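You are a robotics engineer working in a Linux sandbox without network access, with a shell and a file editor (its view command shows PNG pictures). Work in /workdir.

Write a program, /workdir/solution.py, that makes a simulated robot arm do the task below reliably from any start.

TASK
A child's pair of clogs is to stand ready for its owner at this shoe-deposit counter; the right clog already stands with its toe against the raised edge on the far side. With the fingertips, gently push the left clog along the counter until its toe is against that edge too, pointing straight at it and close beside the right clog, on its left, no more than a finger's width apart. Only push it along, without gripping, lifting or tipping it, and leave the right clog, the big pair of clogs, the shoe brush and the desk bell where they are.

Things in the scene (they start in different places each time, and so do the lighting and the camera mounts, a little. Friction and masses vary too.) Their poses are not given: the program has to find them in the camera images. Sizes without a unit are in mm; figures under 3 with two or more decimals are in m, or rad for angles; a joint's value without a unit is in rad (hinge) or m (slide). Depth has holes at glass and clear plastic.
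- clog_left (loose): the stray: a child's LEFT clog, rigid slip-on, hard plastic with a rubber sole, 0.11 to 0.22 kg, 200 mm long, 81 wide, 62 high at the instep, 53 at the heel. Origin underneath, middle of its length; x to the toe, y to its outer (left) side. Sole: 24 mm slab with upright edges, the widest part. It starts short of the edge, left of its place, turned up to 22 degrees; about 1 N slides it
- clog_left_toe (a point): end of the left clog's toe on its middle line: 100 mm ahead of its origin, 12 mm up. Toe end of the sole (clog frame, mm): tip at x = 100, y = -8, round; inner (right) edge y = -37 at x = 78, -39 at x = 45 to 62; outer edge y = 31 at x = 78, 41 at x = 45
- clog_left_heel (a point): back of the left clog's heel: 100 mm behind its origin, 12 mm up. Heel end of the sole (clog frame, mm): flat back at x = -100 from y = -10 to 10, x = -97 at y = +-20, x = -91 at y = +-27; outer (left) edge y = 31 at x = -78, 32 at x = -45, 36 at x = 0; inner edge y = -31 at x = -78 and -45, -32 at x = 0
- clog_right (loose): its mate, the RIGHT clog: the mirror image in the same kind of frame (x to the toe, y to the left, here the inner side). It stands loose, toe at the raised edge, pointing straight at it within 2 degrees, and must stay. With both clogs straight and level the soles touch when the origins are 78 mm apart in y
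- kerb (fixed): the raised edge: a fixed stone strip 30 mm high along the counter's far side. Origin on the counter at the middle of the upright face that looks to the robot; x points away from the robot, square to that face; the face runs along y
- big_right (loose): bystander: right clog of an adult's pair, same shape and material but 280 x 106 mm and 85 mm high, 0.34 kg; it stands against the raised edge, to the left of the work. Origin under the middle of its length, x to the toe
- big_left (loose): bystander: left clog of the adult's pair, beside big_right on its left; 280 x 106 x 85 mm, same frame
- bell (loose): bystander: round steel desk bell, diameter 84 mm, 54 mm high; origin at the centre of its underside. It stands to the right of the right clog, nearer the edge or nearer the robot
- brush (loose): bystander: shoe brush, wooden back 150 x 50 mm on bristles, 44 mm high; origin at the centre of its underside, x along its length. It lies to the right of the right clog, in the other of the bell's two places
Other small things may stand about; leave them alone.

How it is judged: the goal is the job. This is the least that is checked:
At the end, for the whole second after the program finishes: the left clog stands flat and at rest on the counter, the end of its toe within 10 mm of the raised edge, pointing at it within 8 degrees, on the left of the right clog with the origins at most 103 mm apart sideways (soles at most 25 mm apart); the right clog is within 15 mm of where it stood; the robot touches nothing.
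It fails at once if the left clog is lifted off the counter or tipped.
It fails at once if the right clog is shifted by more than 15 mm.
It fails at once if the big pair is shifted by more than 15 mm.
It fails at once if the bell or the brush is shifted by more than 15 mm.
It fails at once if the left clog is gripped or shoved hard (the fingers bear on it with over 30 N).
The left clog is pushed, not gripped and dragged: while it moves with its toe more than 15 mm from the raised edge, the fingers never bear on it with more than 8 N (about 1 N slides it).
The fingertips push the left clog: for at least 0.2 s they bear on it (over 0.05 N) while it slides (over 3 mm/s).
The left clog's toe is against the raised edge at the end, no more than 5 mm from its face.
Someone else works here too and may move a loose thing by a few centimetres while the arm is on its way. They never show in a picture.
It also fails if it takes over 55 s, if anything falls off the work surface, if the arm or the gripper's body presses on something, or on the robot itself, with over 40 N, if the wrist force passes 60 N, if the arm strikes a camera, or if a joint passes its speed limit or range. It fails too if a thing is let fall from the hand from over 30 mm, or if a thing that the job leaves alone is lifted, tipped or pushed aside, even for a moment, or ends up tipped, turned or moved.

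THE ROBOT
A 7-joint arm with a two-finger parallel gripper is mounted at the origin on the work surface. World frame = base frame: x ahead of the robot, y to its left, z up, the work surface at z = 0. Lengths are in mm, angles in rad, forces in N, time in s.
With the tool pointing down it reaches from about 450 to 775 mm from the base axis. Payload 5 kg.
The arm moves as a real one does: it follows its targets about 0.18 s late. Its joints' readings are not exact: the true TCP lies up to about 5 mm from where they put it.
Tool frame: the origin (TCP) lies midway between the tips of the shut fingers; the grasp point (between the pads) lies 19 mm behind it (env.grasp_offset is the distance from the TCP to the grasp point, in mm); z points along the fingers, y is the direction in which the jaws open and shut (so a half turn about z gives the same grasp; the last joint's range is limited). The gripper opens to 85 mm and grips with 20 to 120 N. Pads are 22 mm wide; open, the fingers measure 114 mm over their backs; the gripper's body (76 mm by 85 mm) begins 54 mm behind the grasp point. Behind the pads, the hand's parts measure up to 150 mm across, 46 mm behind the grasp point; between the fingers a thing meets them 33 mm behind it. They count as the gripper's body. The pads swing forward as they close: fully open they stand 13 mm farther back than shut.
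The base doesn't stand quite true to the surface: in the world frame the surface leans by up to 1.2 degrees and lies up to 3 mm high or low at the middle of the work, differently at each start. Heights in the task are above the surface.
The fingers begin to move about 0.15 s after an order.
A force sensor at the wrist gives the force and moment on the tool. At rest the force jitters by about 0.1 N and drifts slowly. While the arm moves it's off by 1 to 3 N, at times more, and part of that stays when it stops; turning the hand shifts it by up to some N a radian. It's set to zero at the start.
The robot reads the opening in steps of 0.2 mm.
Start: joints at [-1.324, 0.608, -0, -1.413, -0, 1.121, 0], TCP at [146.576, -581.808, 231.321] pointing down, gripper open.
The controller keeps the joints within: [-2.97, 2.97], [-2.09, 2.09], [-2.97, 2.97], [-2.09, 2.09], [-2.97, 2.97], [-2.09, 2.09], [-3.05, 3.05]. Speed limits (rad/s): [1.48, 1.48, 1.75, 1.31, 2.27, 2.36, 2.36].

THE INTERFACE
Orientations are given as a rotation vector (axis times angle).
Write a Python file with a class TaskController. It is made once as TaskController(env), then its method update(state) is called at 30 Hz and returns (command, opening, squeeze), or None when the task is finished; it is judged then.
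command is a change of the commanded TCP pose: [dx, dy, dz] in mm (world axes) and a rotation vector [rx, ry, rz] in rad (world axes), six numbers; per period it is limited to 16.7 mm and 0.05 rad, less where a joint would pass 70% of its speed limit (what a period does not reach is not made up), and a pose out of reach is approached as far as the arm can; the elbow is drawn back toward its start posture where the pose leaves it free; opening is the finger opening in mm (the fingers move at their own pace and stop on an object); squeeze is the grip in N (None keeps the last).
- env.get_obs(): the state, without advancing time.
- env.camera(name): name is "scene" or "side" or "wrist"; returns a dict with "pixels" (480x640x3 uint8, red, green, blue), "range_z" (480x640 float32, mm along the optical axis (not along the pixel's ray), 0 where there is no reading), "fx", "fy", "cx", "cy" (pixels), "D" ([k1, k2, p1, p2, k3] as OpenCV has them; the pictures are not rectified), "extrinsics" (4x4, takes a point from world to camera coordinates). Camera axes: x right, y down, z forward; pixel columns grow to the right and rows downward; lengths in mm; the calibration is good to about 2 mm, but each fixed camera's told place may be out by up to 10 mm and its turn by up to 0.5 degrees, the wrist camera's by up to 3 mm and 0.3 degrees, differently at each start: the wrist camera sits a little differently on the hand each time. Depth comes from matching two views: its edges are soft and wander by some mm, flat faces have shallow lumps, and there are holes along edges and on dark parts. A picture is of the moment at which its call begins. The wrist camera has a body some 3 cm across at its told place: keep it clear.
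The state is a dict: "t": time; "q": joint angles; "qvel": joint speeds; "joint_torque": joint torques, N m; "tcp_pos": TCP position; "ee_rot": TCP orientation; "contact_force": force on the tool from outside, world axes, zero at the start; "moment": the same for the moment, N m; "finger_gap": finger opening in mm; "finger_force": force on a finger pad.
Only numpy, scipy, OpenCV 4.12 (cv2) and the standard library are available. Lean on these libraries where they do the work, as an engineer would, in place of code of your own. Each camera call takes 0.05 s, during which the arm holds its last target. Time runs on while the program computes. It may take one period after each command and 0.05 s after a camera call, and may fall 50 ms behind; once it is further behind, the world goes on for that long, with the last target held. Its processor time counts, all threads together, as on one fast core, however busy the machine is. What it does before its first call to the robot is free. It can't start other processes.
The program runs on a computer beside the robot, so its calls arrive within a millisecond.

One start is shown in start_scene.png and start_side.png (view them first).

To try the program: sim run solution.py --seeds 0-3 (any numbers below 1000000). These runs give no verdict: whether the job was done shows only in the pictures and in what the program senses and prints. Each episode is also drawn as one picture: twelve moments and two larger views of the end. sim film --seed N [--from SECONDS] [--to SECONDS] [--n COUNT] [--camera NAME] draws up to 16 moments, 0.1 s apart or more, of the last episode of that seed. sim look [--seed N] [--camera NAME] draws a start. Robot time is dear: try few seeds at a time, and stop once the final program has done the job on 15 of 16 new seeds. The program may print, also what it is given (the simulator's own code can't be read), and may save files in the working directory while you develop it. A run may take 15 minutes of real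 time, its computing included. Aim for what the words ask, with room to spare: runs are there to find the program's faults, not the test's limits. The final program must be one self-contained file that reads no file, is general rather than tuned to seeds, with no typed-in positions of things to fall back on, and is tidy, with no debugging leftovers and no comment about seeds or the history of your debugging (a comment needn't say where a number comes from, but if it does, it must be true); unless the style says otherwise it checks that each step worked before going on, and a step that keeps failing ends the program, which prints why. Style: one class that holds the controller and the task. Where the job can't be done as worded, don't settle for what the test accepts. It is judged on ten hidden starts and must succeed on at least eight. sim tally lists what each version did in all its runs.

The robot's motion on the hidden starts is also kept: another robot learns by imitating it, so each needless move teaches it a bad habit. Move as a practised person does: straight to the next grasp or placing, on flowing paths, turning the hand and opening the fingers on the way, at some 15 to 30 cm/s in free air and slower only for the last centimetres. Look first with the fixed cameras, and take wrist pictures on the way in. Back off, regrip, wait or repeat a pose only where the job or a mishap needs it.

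View /workdir/start_scene.png

View /workdir/start_side.png

```bash
cd /workdir; ls -la; sim --help; nproc; python3 -V; python3 -c "import matplotlib; print(1)"
```

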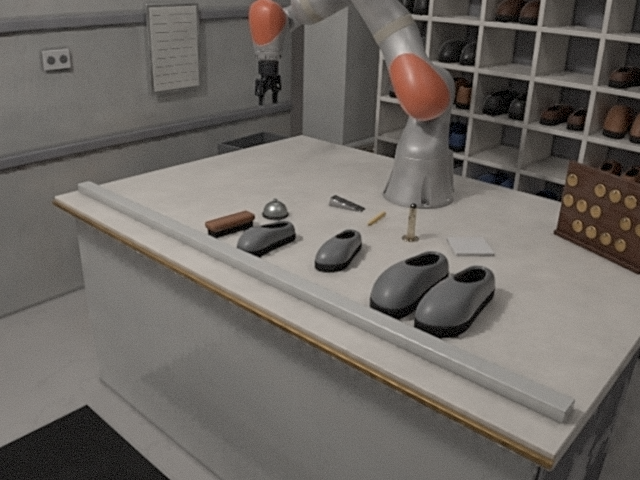

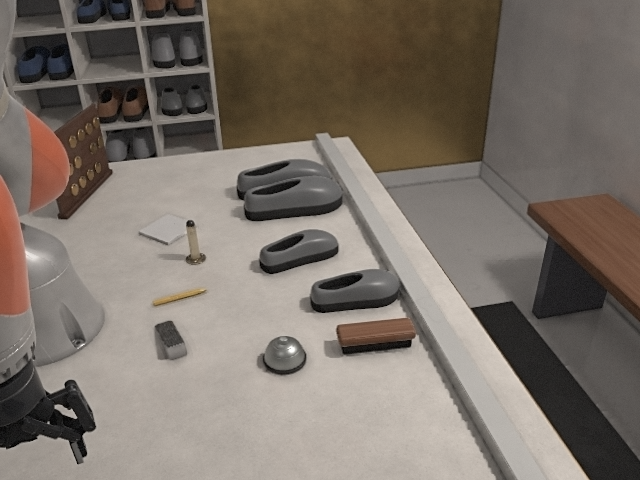

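```text
total 856
drwxr-xr-x  3 agent agent   4096 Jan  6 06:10 .
drwxr-xr-x 23 root  root    4096 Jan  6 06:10 ..
drwxr-xr-x  2 agent agent   4096 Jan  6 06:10 pics
-rw-r--r--  1 agent agent 459083 Jan  1  1970 start_scene.png
-rw-r--r--  1 agent agent 400783 Jan  1  1970 start_side.png
usage: sim [-h] {run,look,film,tally} ...

positional arguments:
  {run,look,film,tally}

options:
  -h, --help            show this help message and exit
4
Python 3.13.15
Traceback (most recent call last):
  File "<string>", line 1, in <module>
    import matplotlib; print(1)
    ^^^^^^^^^^^^^^^^^
ModuleNotFoundError: No module named 'matplotlib'
```

```bash
cd /workdir; sim run --help; sim look --help; sim film --help; mkdir -p data; cat > cap.py <<'E'
import numpy as np, pickle, time, os
class TaskController:
    def __init__(s, env): s.env=env
    def update(s, st):
        d={n:s.env.camera(n) for n in ("scene","side","wrist")}
        d['st']=st
        k=len(os.listdir('data'))
        pickle.dump(d,open('data/c%d_%d.pkl'%(k,os.getpid()),'wb'))
        print(st, s.env.grasp_offset)
        for n in ("scene","side","wrist"): print(n,{k:v for k,v in d[n].items() if k not in('pixels','range_z')})
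        return None
E
sim run cap.py --seeds 0-5 | head -80; ls data pics
```

```text
usage: sim run [-h] [--seeds SEEDS] [--film] program

positional arguments:
  program

options:
  -h, --help     show this help message and exit
  --seeds SEEDS
  --film
usage: sim look [-h] [--seed SEED] [--camera CAMERA]

options:
  -h, --help       show this help message and exit
  --seed SEED
  --camera CAMERA
usage: sim film [-h] [--seed SEED] [--from START] [--to STOP] [--n N]
                [--camera CAMERA]

options:
  -h, --help       show this help message and exit
  --seed SEED
  --from START
  --to STOP
  --n N
  --camera CAMERA
seed 0: ran (1.45 s)
  peaks (forces smoothed over 0.04 s; joint_speed as a share of its limit): {'wrist_N': 0.03, 'joint_speed': 0.0}
  printed:
    {'t': 0.0, 'q': array([-1.32400157e+00,  6.07799286e-01,  3.07317802e-06, -1.41319906e+00,
            3.49056365e-08,  1.12059416e+00,  3.04137103e-06]), 'qvel': array([-0.00148698, -0.00040765, -0.00095126,  0.00066839,  0.00075275,
            0.00278011,  0.00030384]), 'joint_torque': array([-1.90287293e-01, -5.76473365e+01, -5.45773809e-01,  2.41322901e+01,
           -6.72633254e-01, -4.01307160e-02,  6.89878109e-02]), 'tcp_pos': array([ 146.57748154, -581.81002089,  231.32186252]), 'ee_rot': array([-2.47797344e+00,  1.93112501e+00, -1.91415667e-06]), 'contact_force': array([0., 0., 0.]), 'moment': array([-0.00296581, -0.00191839, -0.00446105]), 'finger_force': 0.0, 'finger_gap': 85.37100000000001} 18.700000000000003
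    scene {'fx': 605.4252048126783, 'fy': 605.4252048126783, 'cx': 317.8288489242992, 'cy': 239.30455696811023, 'D': array([-0.10419003,  0.        ,  0.        ,  0.        ,  0.        ]), 'extrinsics': array([[-6.56284460e-01,  7.54249674e-01,  1.99533737e-02,
             3.35782927e+02],
           [ 2.94940419e-01,  2.80793962e-01, -9.13326284e-01,
            -1.56662058e+02],
           [-6.94478839e-01, -5.93516790e-01, -4.06739429e-01,
             2.06906979e+03],
           [ 0.00000000e+00,  0.00000000e+00,  0.00000000e+00,
             1.00000000e+00]])}
    side {'fx': 594.5907124246162, 'fy': 594.5907124246162, 'cx': 315.9529119632772, 'cy': 243.6597261964658, 'D': array([-0.07225125,  0.        ,  0.        ,  0.        ,  0.        ]), 'extrinsics': array([[ 9.73018103e-01, -2.29967163e-01, -1.87316697e-02,
            -5.64219131e+02],
           [-1.38911146e-01, -5.19053104e-01, -8.43378663e-01,
             1.51170648e+02],
           [ 1.84226667e-01,  8.23224744e-01, -5.36993068e-01,
             1.20532719e+03],
           [ 0.00000000e+00,  0.00000000e+00,  0.00000000e+00,
             1.00000000e+00]])}
    wrist {'fx': 506.191923715002, 'fy': 506.191923715002, 'cx': 319.7417297276828, 'cy': 230.3722335095159, 'D': array([0.02162918, 0.        , 0.        , 0.        , 0.        ]), 'extrinsics': array([[-9.69465997e-01, -2.45225734e-01,  1.41074413e-04,
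             5.02835504e+00],
           [-2.31741915e-01,  9.16347420e-01,  3.26501288e-01,
             5.24985467e+02],
           [-8.01957911e-02,  3.16499204e-01, -9.45196746e-01,
             5.77220721e+02],
           [ 0.00000000e+00,  0.00000000e+00,  0.00000000e+00,
             1.00000000e+00]])}
seed 1: ran (1.45 s)
  peaks (forces smoothed over 0.04 s; joint_speed as a share of its limit): {'wrist_N': 0.02, 'joint_speed': 0.0}
  printed:
    {'t': 0.0, 'q': array([-1.32399959e+00,  6.07800984e-01,  3.96634212e-07, -1.41320093e+00,
            5.47617626e-07,  1.12059946e+00, -8.71765366e-07]), 'qvel': array([-0.00131917,  0.00022343,  0.00149534,  0.00141408,  0.00053354,
            0.00015309,  0.0007851 ]), 'joint_torque': array([ 9.09474543e-01, -5.78440320e+01,  5.81426904e-03,  2.41071768e+01,
           -5.56845457e-01,  1.06258918e-02,  6.79470583e-02]), 'tcp_pos': array([ 146.57663789, -581.80745555,  231.32016853]), 'ee_rot': array([-2.47797315e+00,  1.93111787e+00,  1.01108747e-05]), 'contact_force': array([0., 0., 0.]), 'moment': array([ 0.00440221, -0.01007204,  0.00297992]), 'finger_force': 0.0, 'finger_gap': 85.37100000000001} 18.700000000000003
    scene {'fx': 605.4252048126783, 'fy': 605.4252048126783, 'cx': 317.8288489242992, 'cy': 239.30455696811023, 'D': array([-0.10419003,  0.        ,  0.        ,  0.        ,  0.        ]), 'extrinsics': array([[-6.71906606e-01,  7.40586887e-01, -8.51911298e-03,
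             3.71033594e+02],
           [ 3.00839804e-01,  2.62393735e-01, -9.16866915e-01,
            -1.85154176e+02],
           [-6.76784253e-01, -6.18611826e-01, -3.99102098e-01,
             2.06146176e+03],
           [ 0.00000000e+00,  0.00000000e+00,  0.00000000e+00,
             1.00000000e+00]])}
    side {'fx': 594.5907124246162, 'fy': 594.5907124246162, 'cx': 315.9529119632772, 'cy': 243.6597261964658, 'D': array([-0.07225125,  0.        ,  0.        ,  0.        ,  0.        ]), 'extrinsics': array([[ 9.79455335e-01, -2.00214214e-01, -2.41146357e-02,
            -5.58267267e+02],
           [-1.28562659e-01, -5.27811311e-01, -8.39575406e-01,
             1.51673223e+02],
           [ 1.55366953e-01,  8.25426852e-01, -5.42707676e-01,
             1.21801652e+03],
           [ 0.00000000e+00,  0.00000000e+00,  0.00000000e+00,
             1.00000000e+00]])}
    wrist {'fx': 506.191923715002, 'fy': 506.191923715002, 'cx': 319.7417297276828, 'cy': 230.3722335095159, 'D': array([0.02162918, 0.        , 0.        , 0.        , 0.        ]), 'extrinsics': array([[-9.69465973e-01, -2.45225831e-01,  1.41047924e-04,
             5.02742859e+00],
           [-2.31742021e-01,  9.16347414e-01,  3.26501228e-01,
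             5.24985188e+02],
           [-8.01957839e-02,  3.16499144e-01, -9.45196767e-01,
             5.77221621e+02],
           [ 0.00000000e+00,  0.00000000e+00,  0.00000000e+00,
             1.00000000e+00]])}
seed 2: ran (1.45 s)
  peaks (forces smoothed over 0.04 s; joint_speed as a share of its limit): {'wrist_N': 0.03, 'joint_speed': 0.0}
  printed:
    {'t': 0.0, 'q': array([-1.32399701e+00,  6.07801167e-01,  1.70774829e-06, -1.41319919e+00,
           -1.52832996e-06,  1.12060094e+00,  3.60409928e-07]), 'qvel': array([ 0.00093476,  0.00049497,  0.00092497, -0.00094698,  0.00044492,
            0.00034234,  0.00045607]), 'joint_torque': array([-4.47082116e-01, -5.75790344e+01, -7.43467110e-01,  2.41541082e+01,
           -6.64080875e-01, -3.98580791e-02, -1.19438860e-02]), 'tcp_pos': array([ 146.57840377, -581.8073795 ,  231.32068604]), 'ee_rot': array([-2.47797709e+00,  1.93111432e+00,  1.10968250e-05]), 'contact_force': array([0., 0., 0.]), 'moment': array([ 0.00110868,  0.00578406, -0.00315021]), 'finger_force': 0.0, 'finger_gap': 85.37100000000001} 18.700000000000003
    scene {'fx': 605.4252048126783, 'fy': 605.4252048126783, 'cx': 317.8288489242992, 'cy': 239.30455696811023, 'D': array([-0.10419003,  0.        ,  0.        ,  0.        ,  0.        ]), 'extrinsics': array([[-6.77263877e-01,  7.35198422e-01,  2.82297736e-02,
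             3.43734945e+02],
           [ 2.80559606e-01,  2.93540674e-01, -9.13849101e-01,
            -1.49149585e+02],
           [-6.80147004e-01, -6.10996852e-01, -4.05071475e-01,
             2.05464889e+03],
           [ 0.00000000e+00,  0.00000000e+00,  0.00000000e+00,
             1.00000000e+00]])}
    side {'fx': 594.5907124246162, 'fy': 594.5907124246162, 'cx': 315.9529119632772, 'cy': 243.6597261964658, 'D': array([-0.07225125,  0.        ,  0.        ,  0.        ,  0.        ]), 'extrinsics': array([[ 9.78189636e-01, -2.06243560e-01,  2.46704040e-02,
            -5.72391231e+02],
           [-8.63051025e-02, -5.11594316e-01, -8.54881679e-01,
data:
c0_896.pkl
c1_894.pkl
c2_890.pkl
c3_893.pkl
c4_1415.pkl
c5_1412.pkl

pics:
```

```bash
cd /workdir; cat > v.py <<'E'
import numpy as np, pickle, glob, cv2
def cloud(c):
    v,u=np.mgrid[:480,:640]
    K=np.array([[c['fx'],0,c['cx']],[0,c['fy'],c['cy']],[0,0,1]])
    r=cv2.undistortPoints(np.c_[u.ravel(),v.ravel()].astype(np.float32)[:,None],K,c['D'])[:,0]
    z=c['range_z'].ravel()
    P=np.c_[r*z[:,None],z]; T=np.linalg.inv(c['extrinsics'])
    return (P@T[:3,:3].T+T[:3,3])[z>0], c['pixels'].reshape(-1,3)[z>0],T
def top(P,col,s=1.0):
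    im=np.zeros((int(700*s),int(1000*s),3),np.uint8); im2=im.copy()
    m=(P[:,2]<150)&(P[:,2]>-30); P=P[m];col=col[m]; o=np.argsort(P[:,2]);P=P[o];col=col[o]
    r=((900-P[:,0])*s).astype(int);c=((500-P[:,1])*s).astype(int)
    m=(r>=0)&(r<im.shape[0])&(c>=0)&(c<im.shape[1])
    im[r[m],c[m]]=cv2.applyColorMap(np.clip((P[m,2]+15)*2.4,0,255).astype(np.uint8)[:,None],cv2.COLORMAP_TURBO)[:,0]
    im2[r[m],c[m]]=col[m,::-1]
    return im,im2
if __name__=='__main__':
  rows=[];ims=[]
  for f in sorted(glob.glob('data/c*.pkl')):
    d=pickle.load(open(f,'rb'))
    ims.append(np.hstack([d[n]['pixels'][...,::-1] for n in('scene','side')]))
    rows.append(np.hstack([cv2.dilate(top(*cloud(d[n])[:2])[0],np.ones((2,2))) for n in('scene','side')]))
    print([cloud(d[n])[2][:3,3].round() for n in ('scene','side','wrist')])
  cv2.imwrite('a.png',np.vstack(rows[:2])); cv2.imwrite('b.png',np.vstack([np.hstack([i[:,640:] for i in ims[:3]]),np.hstack([i[:,640:] for i in ims[3:]])]))
  cv2.imwrite('c.png',d['wrist']['pixels'][...,::-1])
  from scipy.spatial.transform import Rotation as R
  Rt=R.from_rotvec(d['st']['ee_rot']).as_matrix();T=cloud(d['wrist'])[2]
  print(Rt,Rt.T@(T[:3,3]-d['st']['tcp_pos']),Rt.T@T[:3,:3])
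E
python3 v.py
```

View /workdir/a.png

View /workdir/b.png

View /workdir/c.png

```text
[array([1679., 1053.,  695.]), array([  350., -1025.,   755.]), array([ 173., -663.,  374.])]
[array([1672., 1046.,  686.]), array([  348., -1035.,   762.]), array([ 173., -663.,  374.])]
[array([1704., 1019.,  692.]), array([  348., -1044.,   764.]), array([ 173., -663.,  374.])]
[array([1700., 1049.,  656.]), array([  377., -1037.,   775.]), array([ 173., -663.,  374.])]
[array([1718., 1038.,  689.]), array([  352., -1052.,   771.]), array([ 173., -663.,  374.])]
[array([1724., 1048.,  655.]), array([  350., -1025.,   778.]), array([ 173., -663.,  374.])]
[[ 2.44302681e-01 -9.69699025e-01  3.97721744e-07]
 [-9.69699025e-01 -2.44302681e-01  4.81614690e-06]
 [-4.57304847e-06 -1.56226799e-06 -1.00000000e+00]] [  84.6834115    -5.73295907 -142.85836426] [[ 9.52193989e-04 -9.45197905e-01 -3.26496576e-01]
 [ 9.99999537e-01  8.53497767e-04  4.45546010e-04]
 [-1.42465056e-04 -3.26496849e-01  9.45198279e-01]]
```

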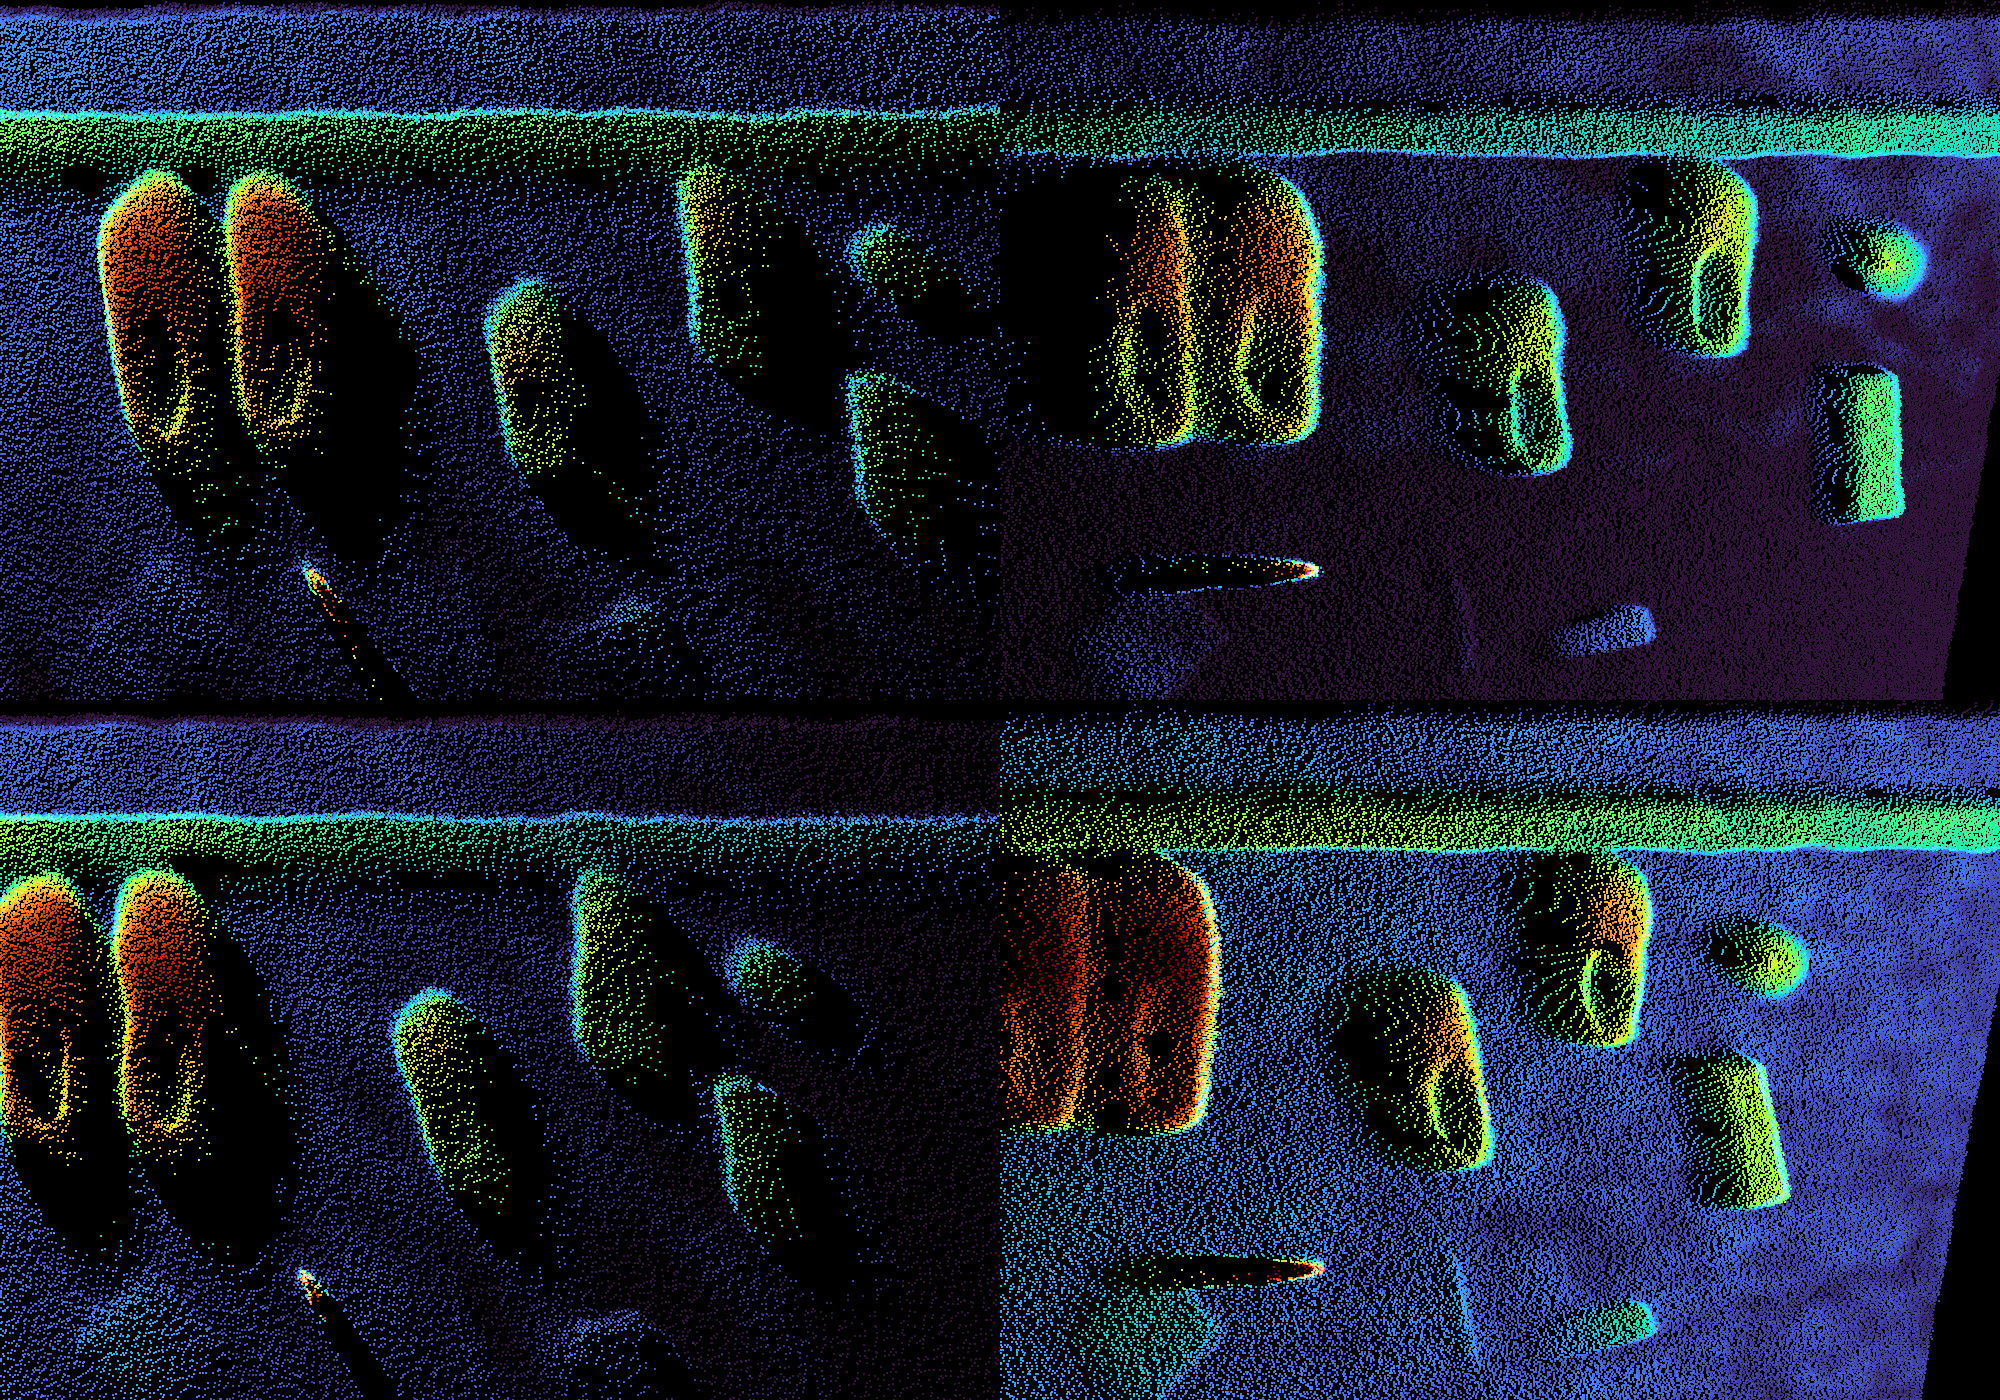

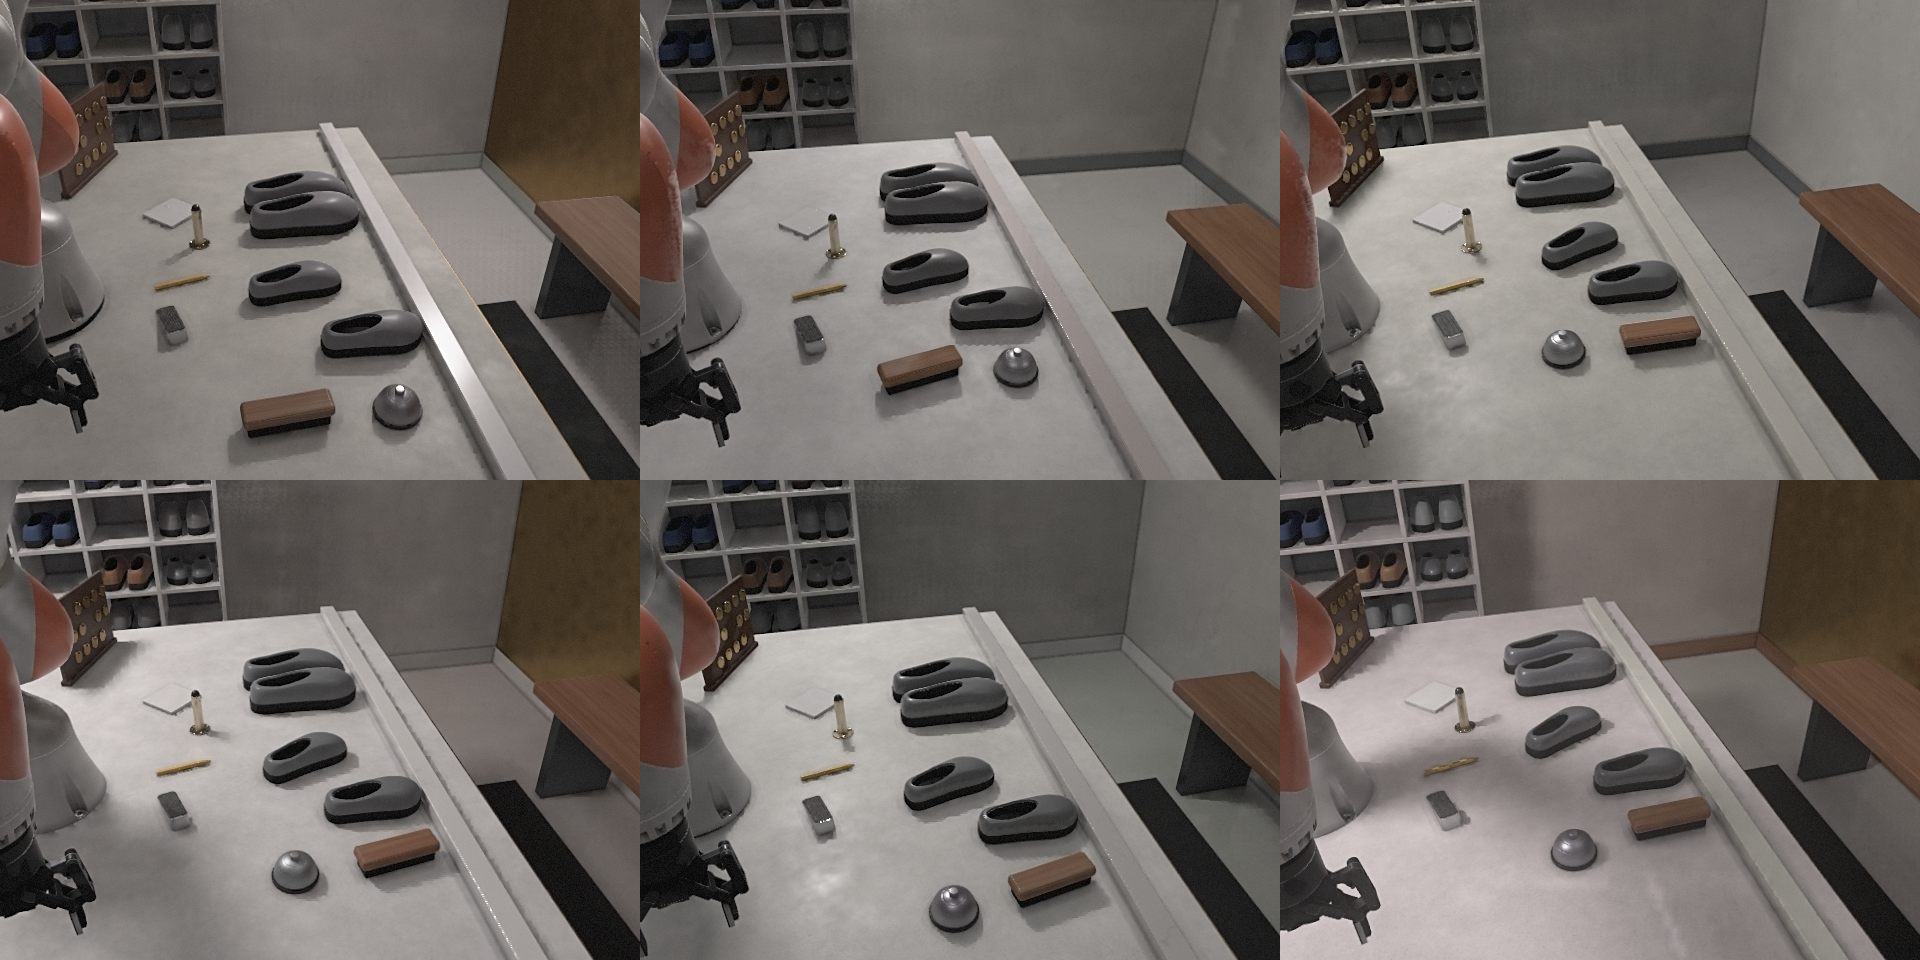

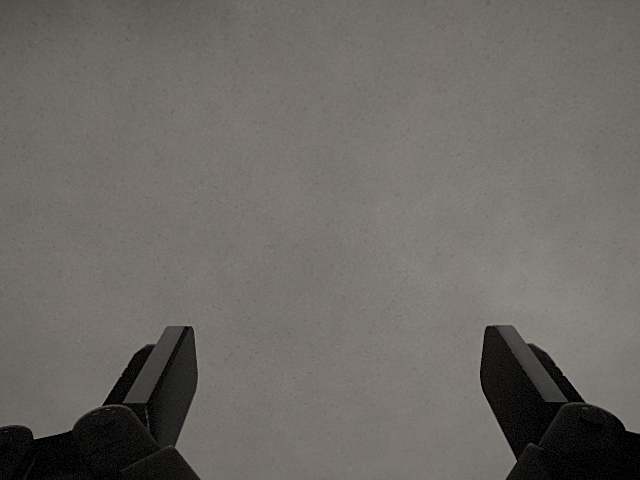

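```bash
cd /workdir; cat > cap2.py <<'E'
import numpy as np, pickle, time, os
from scipy.spatial.transform import Rotation as R
def down(yaw,tilt=0): return R.from_euler('z',yaw,degrees=True)*R.from_euler('y',-tilt,degrees=True)*R.from_euler('x',180,degrees=True)
class TaskController:
    def __init__(s, env): s.env=env; s.g=s.run(); s.log=[]; s.pics=[]; s.op=85
    def update(s, st):
        s.st=st
        c=next(s.g,None)
        if c is not None: s.log.append((st,s.p.copy(),s.r.as_rotvec(),s.op))
        return c
    def go(s,p,r,T,pic=0):
        p0,r0=s.p,s.r; n=int(T*30)
        for i in range(1,n+1):
            u=(1-np.cos(np.pi*i/n))/2
            q=p0+(np.array(p)-p0)*u; rr=R.from_rotvec((r*r0.inv()).as_rotvec()*u)*r0
            c=np.r_[q-s.p,(rr*s.r.inv()).as_rotvec()]; s.p,s.r=q,rr
            if pic and i%pic==0: s.pic()
            yield c,s.op,20
    def pic(s,n='wrist'):
        st=s.env.get_obs(); c=s.env.camera(n); c['st']=st; c['name']=n; s.pics.append(c)
    def hold(s,n=14):
        for i in range(n): yield np.zeros(6),s.op,20
    def run(s):
        s.p=s.st['tcp_pos'].copy(); s.r=R.from_rotvec(s.st['ee_rot'])
        s.pic('side');s.pic('scene')
        yield from s.go([560,-120,220],down(-80),3.2,20)
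        yield from s.hold(); s.pic(); s.op=65
        for p,r in [([560,-30,170],down(-80)),([560,60,130],down(-80,15)),([600,-100,110],down(-90,15)),([560,-50,110],down(0,10)),([470,0,110],down(0,10)),([560,-100,110],down(70,15))]:
            yield from s.go(p,r,1.8); yield from s.hold(); s.pic()
        s.op=30
        s.p=s.p+[0,0,5]; yield np.array([0,0,5,0,0,0.]),s.op,20
        yield from s.hold(25); s.pic(); s.pic('side');s.pic('scene')
        pickle.dump((s.log,s.pics),open('data/w.pkl','wb'))
E
sim run cap2.py --seeds 0; cat > v2.py <<'E'
import pickle,cv2,numpy as np
log,pics=pickle.load(open('data/w.pkl','rb'))
w=[p for p in pics if p['name']=='wrist'][3:]
def dz(p): return cv2.applyColorMap(np.clip((p['range_z']-100)*.8,0,255).astype(np.uint8),cv2.COLORMAP_TURBO)
cv2.imwrite('a.png',np.vstack([np.hstack([p['pixels'][...,::-1] for p in w[i:i+3]]) for i in (0,3,6)]))
cv2.imwrite('b.png',np.vstack([np.hstack([dz(p) for p in w[i:i+3]]) for i in (0,3,6)]))
for st,p,r,o in log[-27:]: print(round(st['t'],3),(st['tcp_pos']-p).round(2),st['finger_gap'],st['contact_force'].round(2))
for st,p,r,o in log[15:45]: print(round(st['t'],3),st['tcp_pos'].round(1),p.round(1),st['contact_force'].round(2))
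E
python3 v2.py
```

View /workdir/a.png

View /workdir/b.png

```text
seed 0: ran (20.23 s)
  peaks (forces smoothed over 0.04 s; joint_speed as a share of its limit): {'wrist_N': 2.32, 'joint_speed': 0.55}
seed 0 drawn, picture: /workdir/pics/film_7_0.png
1 run
17.833 [-0.04  0.04 -0.03] 65.07300000000001 [-3.08 -5.06 -0.88]
17.867 [-0.04  0.03 -5.03] 65.07300000000001 [-3.01 -5.18 -0.78]
17.95 [-0.03  0.02 -5.02] 65.07300000000001 [-3.05 -5.05 -0.8 ]
17.983 [-0.08  0.03 -4.91] 65.07300000000001 [-3.17 -4.96 -2.15]
18.017 [-0.11  0.03 -4.28] 65.07300000000001 [-3.28 -5.03 -1.58]
18.05 [-0.08  0.03 -3.33] 65.07300000000001 [-2.93 -5.16 -0.46]
18.083 [-0.03  0.01 -2.43] 63.68 [-2.62 -5.   -0.57]
18.117 [ 0.   -0.01 -1.72] 59.103 [-2.71 -5.04 -0.56]
18.15 [ 0.02 -0.01 -1.2 ] 54.327 [-2.85 -5.16 -0.67]
18.183 [ 0.01 -0.01 -0.83] 49.352 [-2.84 -5.31 -0.81]
18.217 [ 0.01 -0.01 -0.58] 44.377 [-2.9  -5.34 -0.78]
18.25 [ 0.  -0.  -0.4] 39.402 [-3.01 -5.29 -0.76]
18.283 [-0.   -0.   -0.28] 34.228 [-2.69 -5.18 -0.94]
18.317 [ 0.  -0.  -0.2] 30.646000000000004 [-2.8  -5.3  -0.76]
18.35 [ 0.01 -0.   -0.14] 30.049000000000003 [-2.8  -5.29 -0.8 ]
18.383 [-0.   0.  -0.1] 30.049000000000003 [-2.71 -5.12 -0.76]
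18.417 [-0.01  0.01 -0.07] 30.049000000000003 [-2.85 -5.27 -0.82]
18.45 [-0.01  0.01 -0.05] 30.049000000000003 [-2.9  -5.32 -0.8 ]
18.483 [-0.01  0.01 -0.04] 30.049000000000003 [-2.85 -5.35 -0.84]
18.517 [-0.02  0.01 -0.04] 30.049000000000003 [-2.8  -5.31 -0.77]
18.55 [-0.02  0.01 -0.03] 30.049000000000003 [-2.78 -5.24 -0.73]
18.583 [-0.01  0.01 -0.02] 30.049000000000003 [-2.8  -5.34 -0.76]
18.617 [-0.02  0.01 -0.02] 30.049000000000003 [-2.87 -5.3  -0.73]
18.65 [-0.01  0.01 -0.02] 30.049000000000003 [-2.79 -5.22 -0.89]
18.683 [-0.01  0.01 -0.02] 30.049000000000003 [-2.87 -5.25 -0.74]
18.717 [-0.01  0.01 -0.02] 30.049000000000003 [-2.84 -5.27 -0.76]
18.75 [-0.01  0.01 -0.02] 30.049000000000003 [-2.8  -5.28 -0.83]
0.6 [ 158.3 -568.8  231. ] [ 174.3 -550.9  230.6] [-0.82 -0.56 -0.05]
0.633 [ 160.6 -566.3  230.9] [ 177.7 -547.   230.5] [-0.68 -0.13 -0.31]
0.667 [ 163.  -563.5  230.9] [ 181.4 -542.9  230.4] [-0.6  -0.2   0.22]
0.7 [ 165.7 -560.5  230.8] [ 185.3 -538.6  230.3] [-0.96 -0.49 -0.01]
0.733 [ 168.6 -557.4  230.7] [ 189.3 -534.1  230.2] [-0.88 -0.69 -0.1 ]
0.817 [ 176.4 -548.7  230.5] [ 193.5 -529.4  230. ] [0.3  1.01 0.21]
0.85 [ 179.1 -545.8  230.5] [ 197.9 -524.5  229.9] [ 0.31 -0.26  0.09]
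0.883 [ 181.6 -542.9  230.4] [ 202.4 -519.4  229.8] [-1.   -0.85 -0.18]
0.917 [ 184.4 -539.8  230.3] [ 207.1 -514.2  229.7] [-0.97 -1.04 -0.53]
0.95 [ 187.5 -536.3  230.2] [ 212.  -508.7  229.5] [-1.09 -1.24 -0.3 ]
0.983 [ 191.  -532.4  230.1] [ 217.  -503.2  229.4] [-1.06 -0.97 -0.46]
1.017 [ 194.9 -528.2  230. ] [ 222.2 -497.4  229.3] [-0.15 -0.53 -0.14]
1.05 [ 199.  -523.6  229.9] [ 227.5 -491.5  229.1] [-0.6  -0.46  0.15]
1.083 [ 203.4 -518.7  229.8] [ 232.9 -485.4  229. ] [-0.62  0.07  0.19]
1.117 [ 208.  -513.7  229.7] [ 238.4 -479.2  228.8] [-0.83 -0.06 -0.06]
1.15 [ 212.8 -508.4  229.5] [ 244.1 -472.8  228.7] [-0.09 -0.37 -0.04]
1.183 [ 217.8 -502.9  229.4] [ 249.9 -466.4  228.5] [-0.17 -0.61 -0.02]
1.217 [ 222.9 -497.2  229.3] [ 255.8 -459.8  228.3] [ 0.22 -0.14 -0.51]
1.25 [ 228.2 -491.4  229.1] [ 261.9 -453.   228.2] [-0.55 -0.29  0.04]
1.283 [ 233.6 -485.4  229. ] [ 268.  -446.2  228. ] [-0.93 -0.25  0.17]
1.317 [ 239.2 -479.2  228.8] [ 274.2 -439.3  227.8] [-1.05 -0.3  -0.41]
1.35 [ 244.8 -472.9  228.7] [ 280.5 -432.2  227.7] [-0.59  0.21 -0.89]
1.383 [ 250.6 -466.5  228.5] [ 286.8 -425.1  227.5] [0.07 0.57 0.05]
1.417 [ 256.5 -460.   228.4] [ 293.3 -417.9  227.3] [-0.57 -0.21 -0.67]
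1.45 [ 262.5 -453.3  228.2] [ 299.8 -410.7  227.1] [-0.3  -0.92 -0.04]
1.533 [ 277.5 -436.6  227.8] [ 306.3 -403.3  226.9] [ 1.69  2.61 -0.33]
1.567 [ 282.3 -431.2  227.7] [ 313.  -396.   226.8] [ 0.29  0.81 -0.02]
1.6 [ 286.7 -426.1  227.5] [ 319.6 -388.5  226.6] [-0.62 -0.03  0.13]
1.633 [ 291.4 -420.8  227.4] [ 326.3 -381.   226.4] [-0.84 -0.95  0.61]
1.667 [ 296.6 -415.1  227.3] [ 333.  -373.5  226.2] [-0.51 -1.18  0.11]
```

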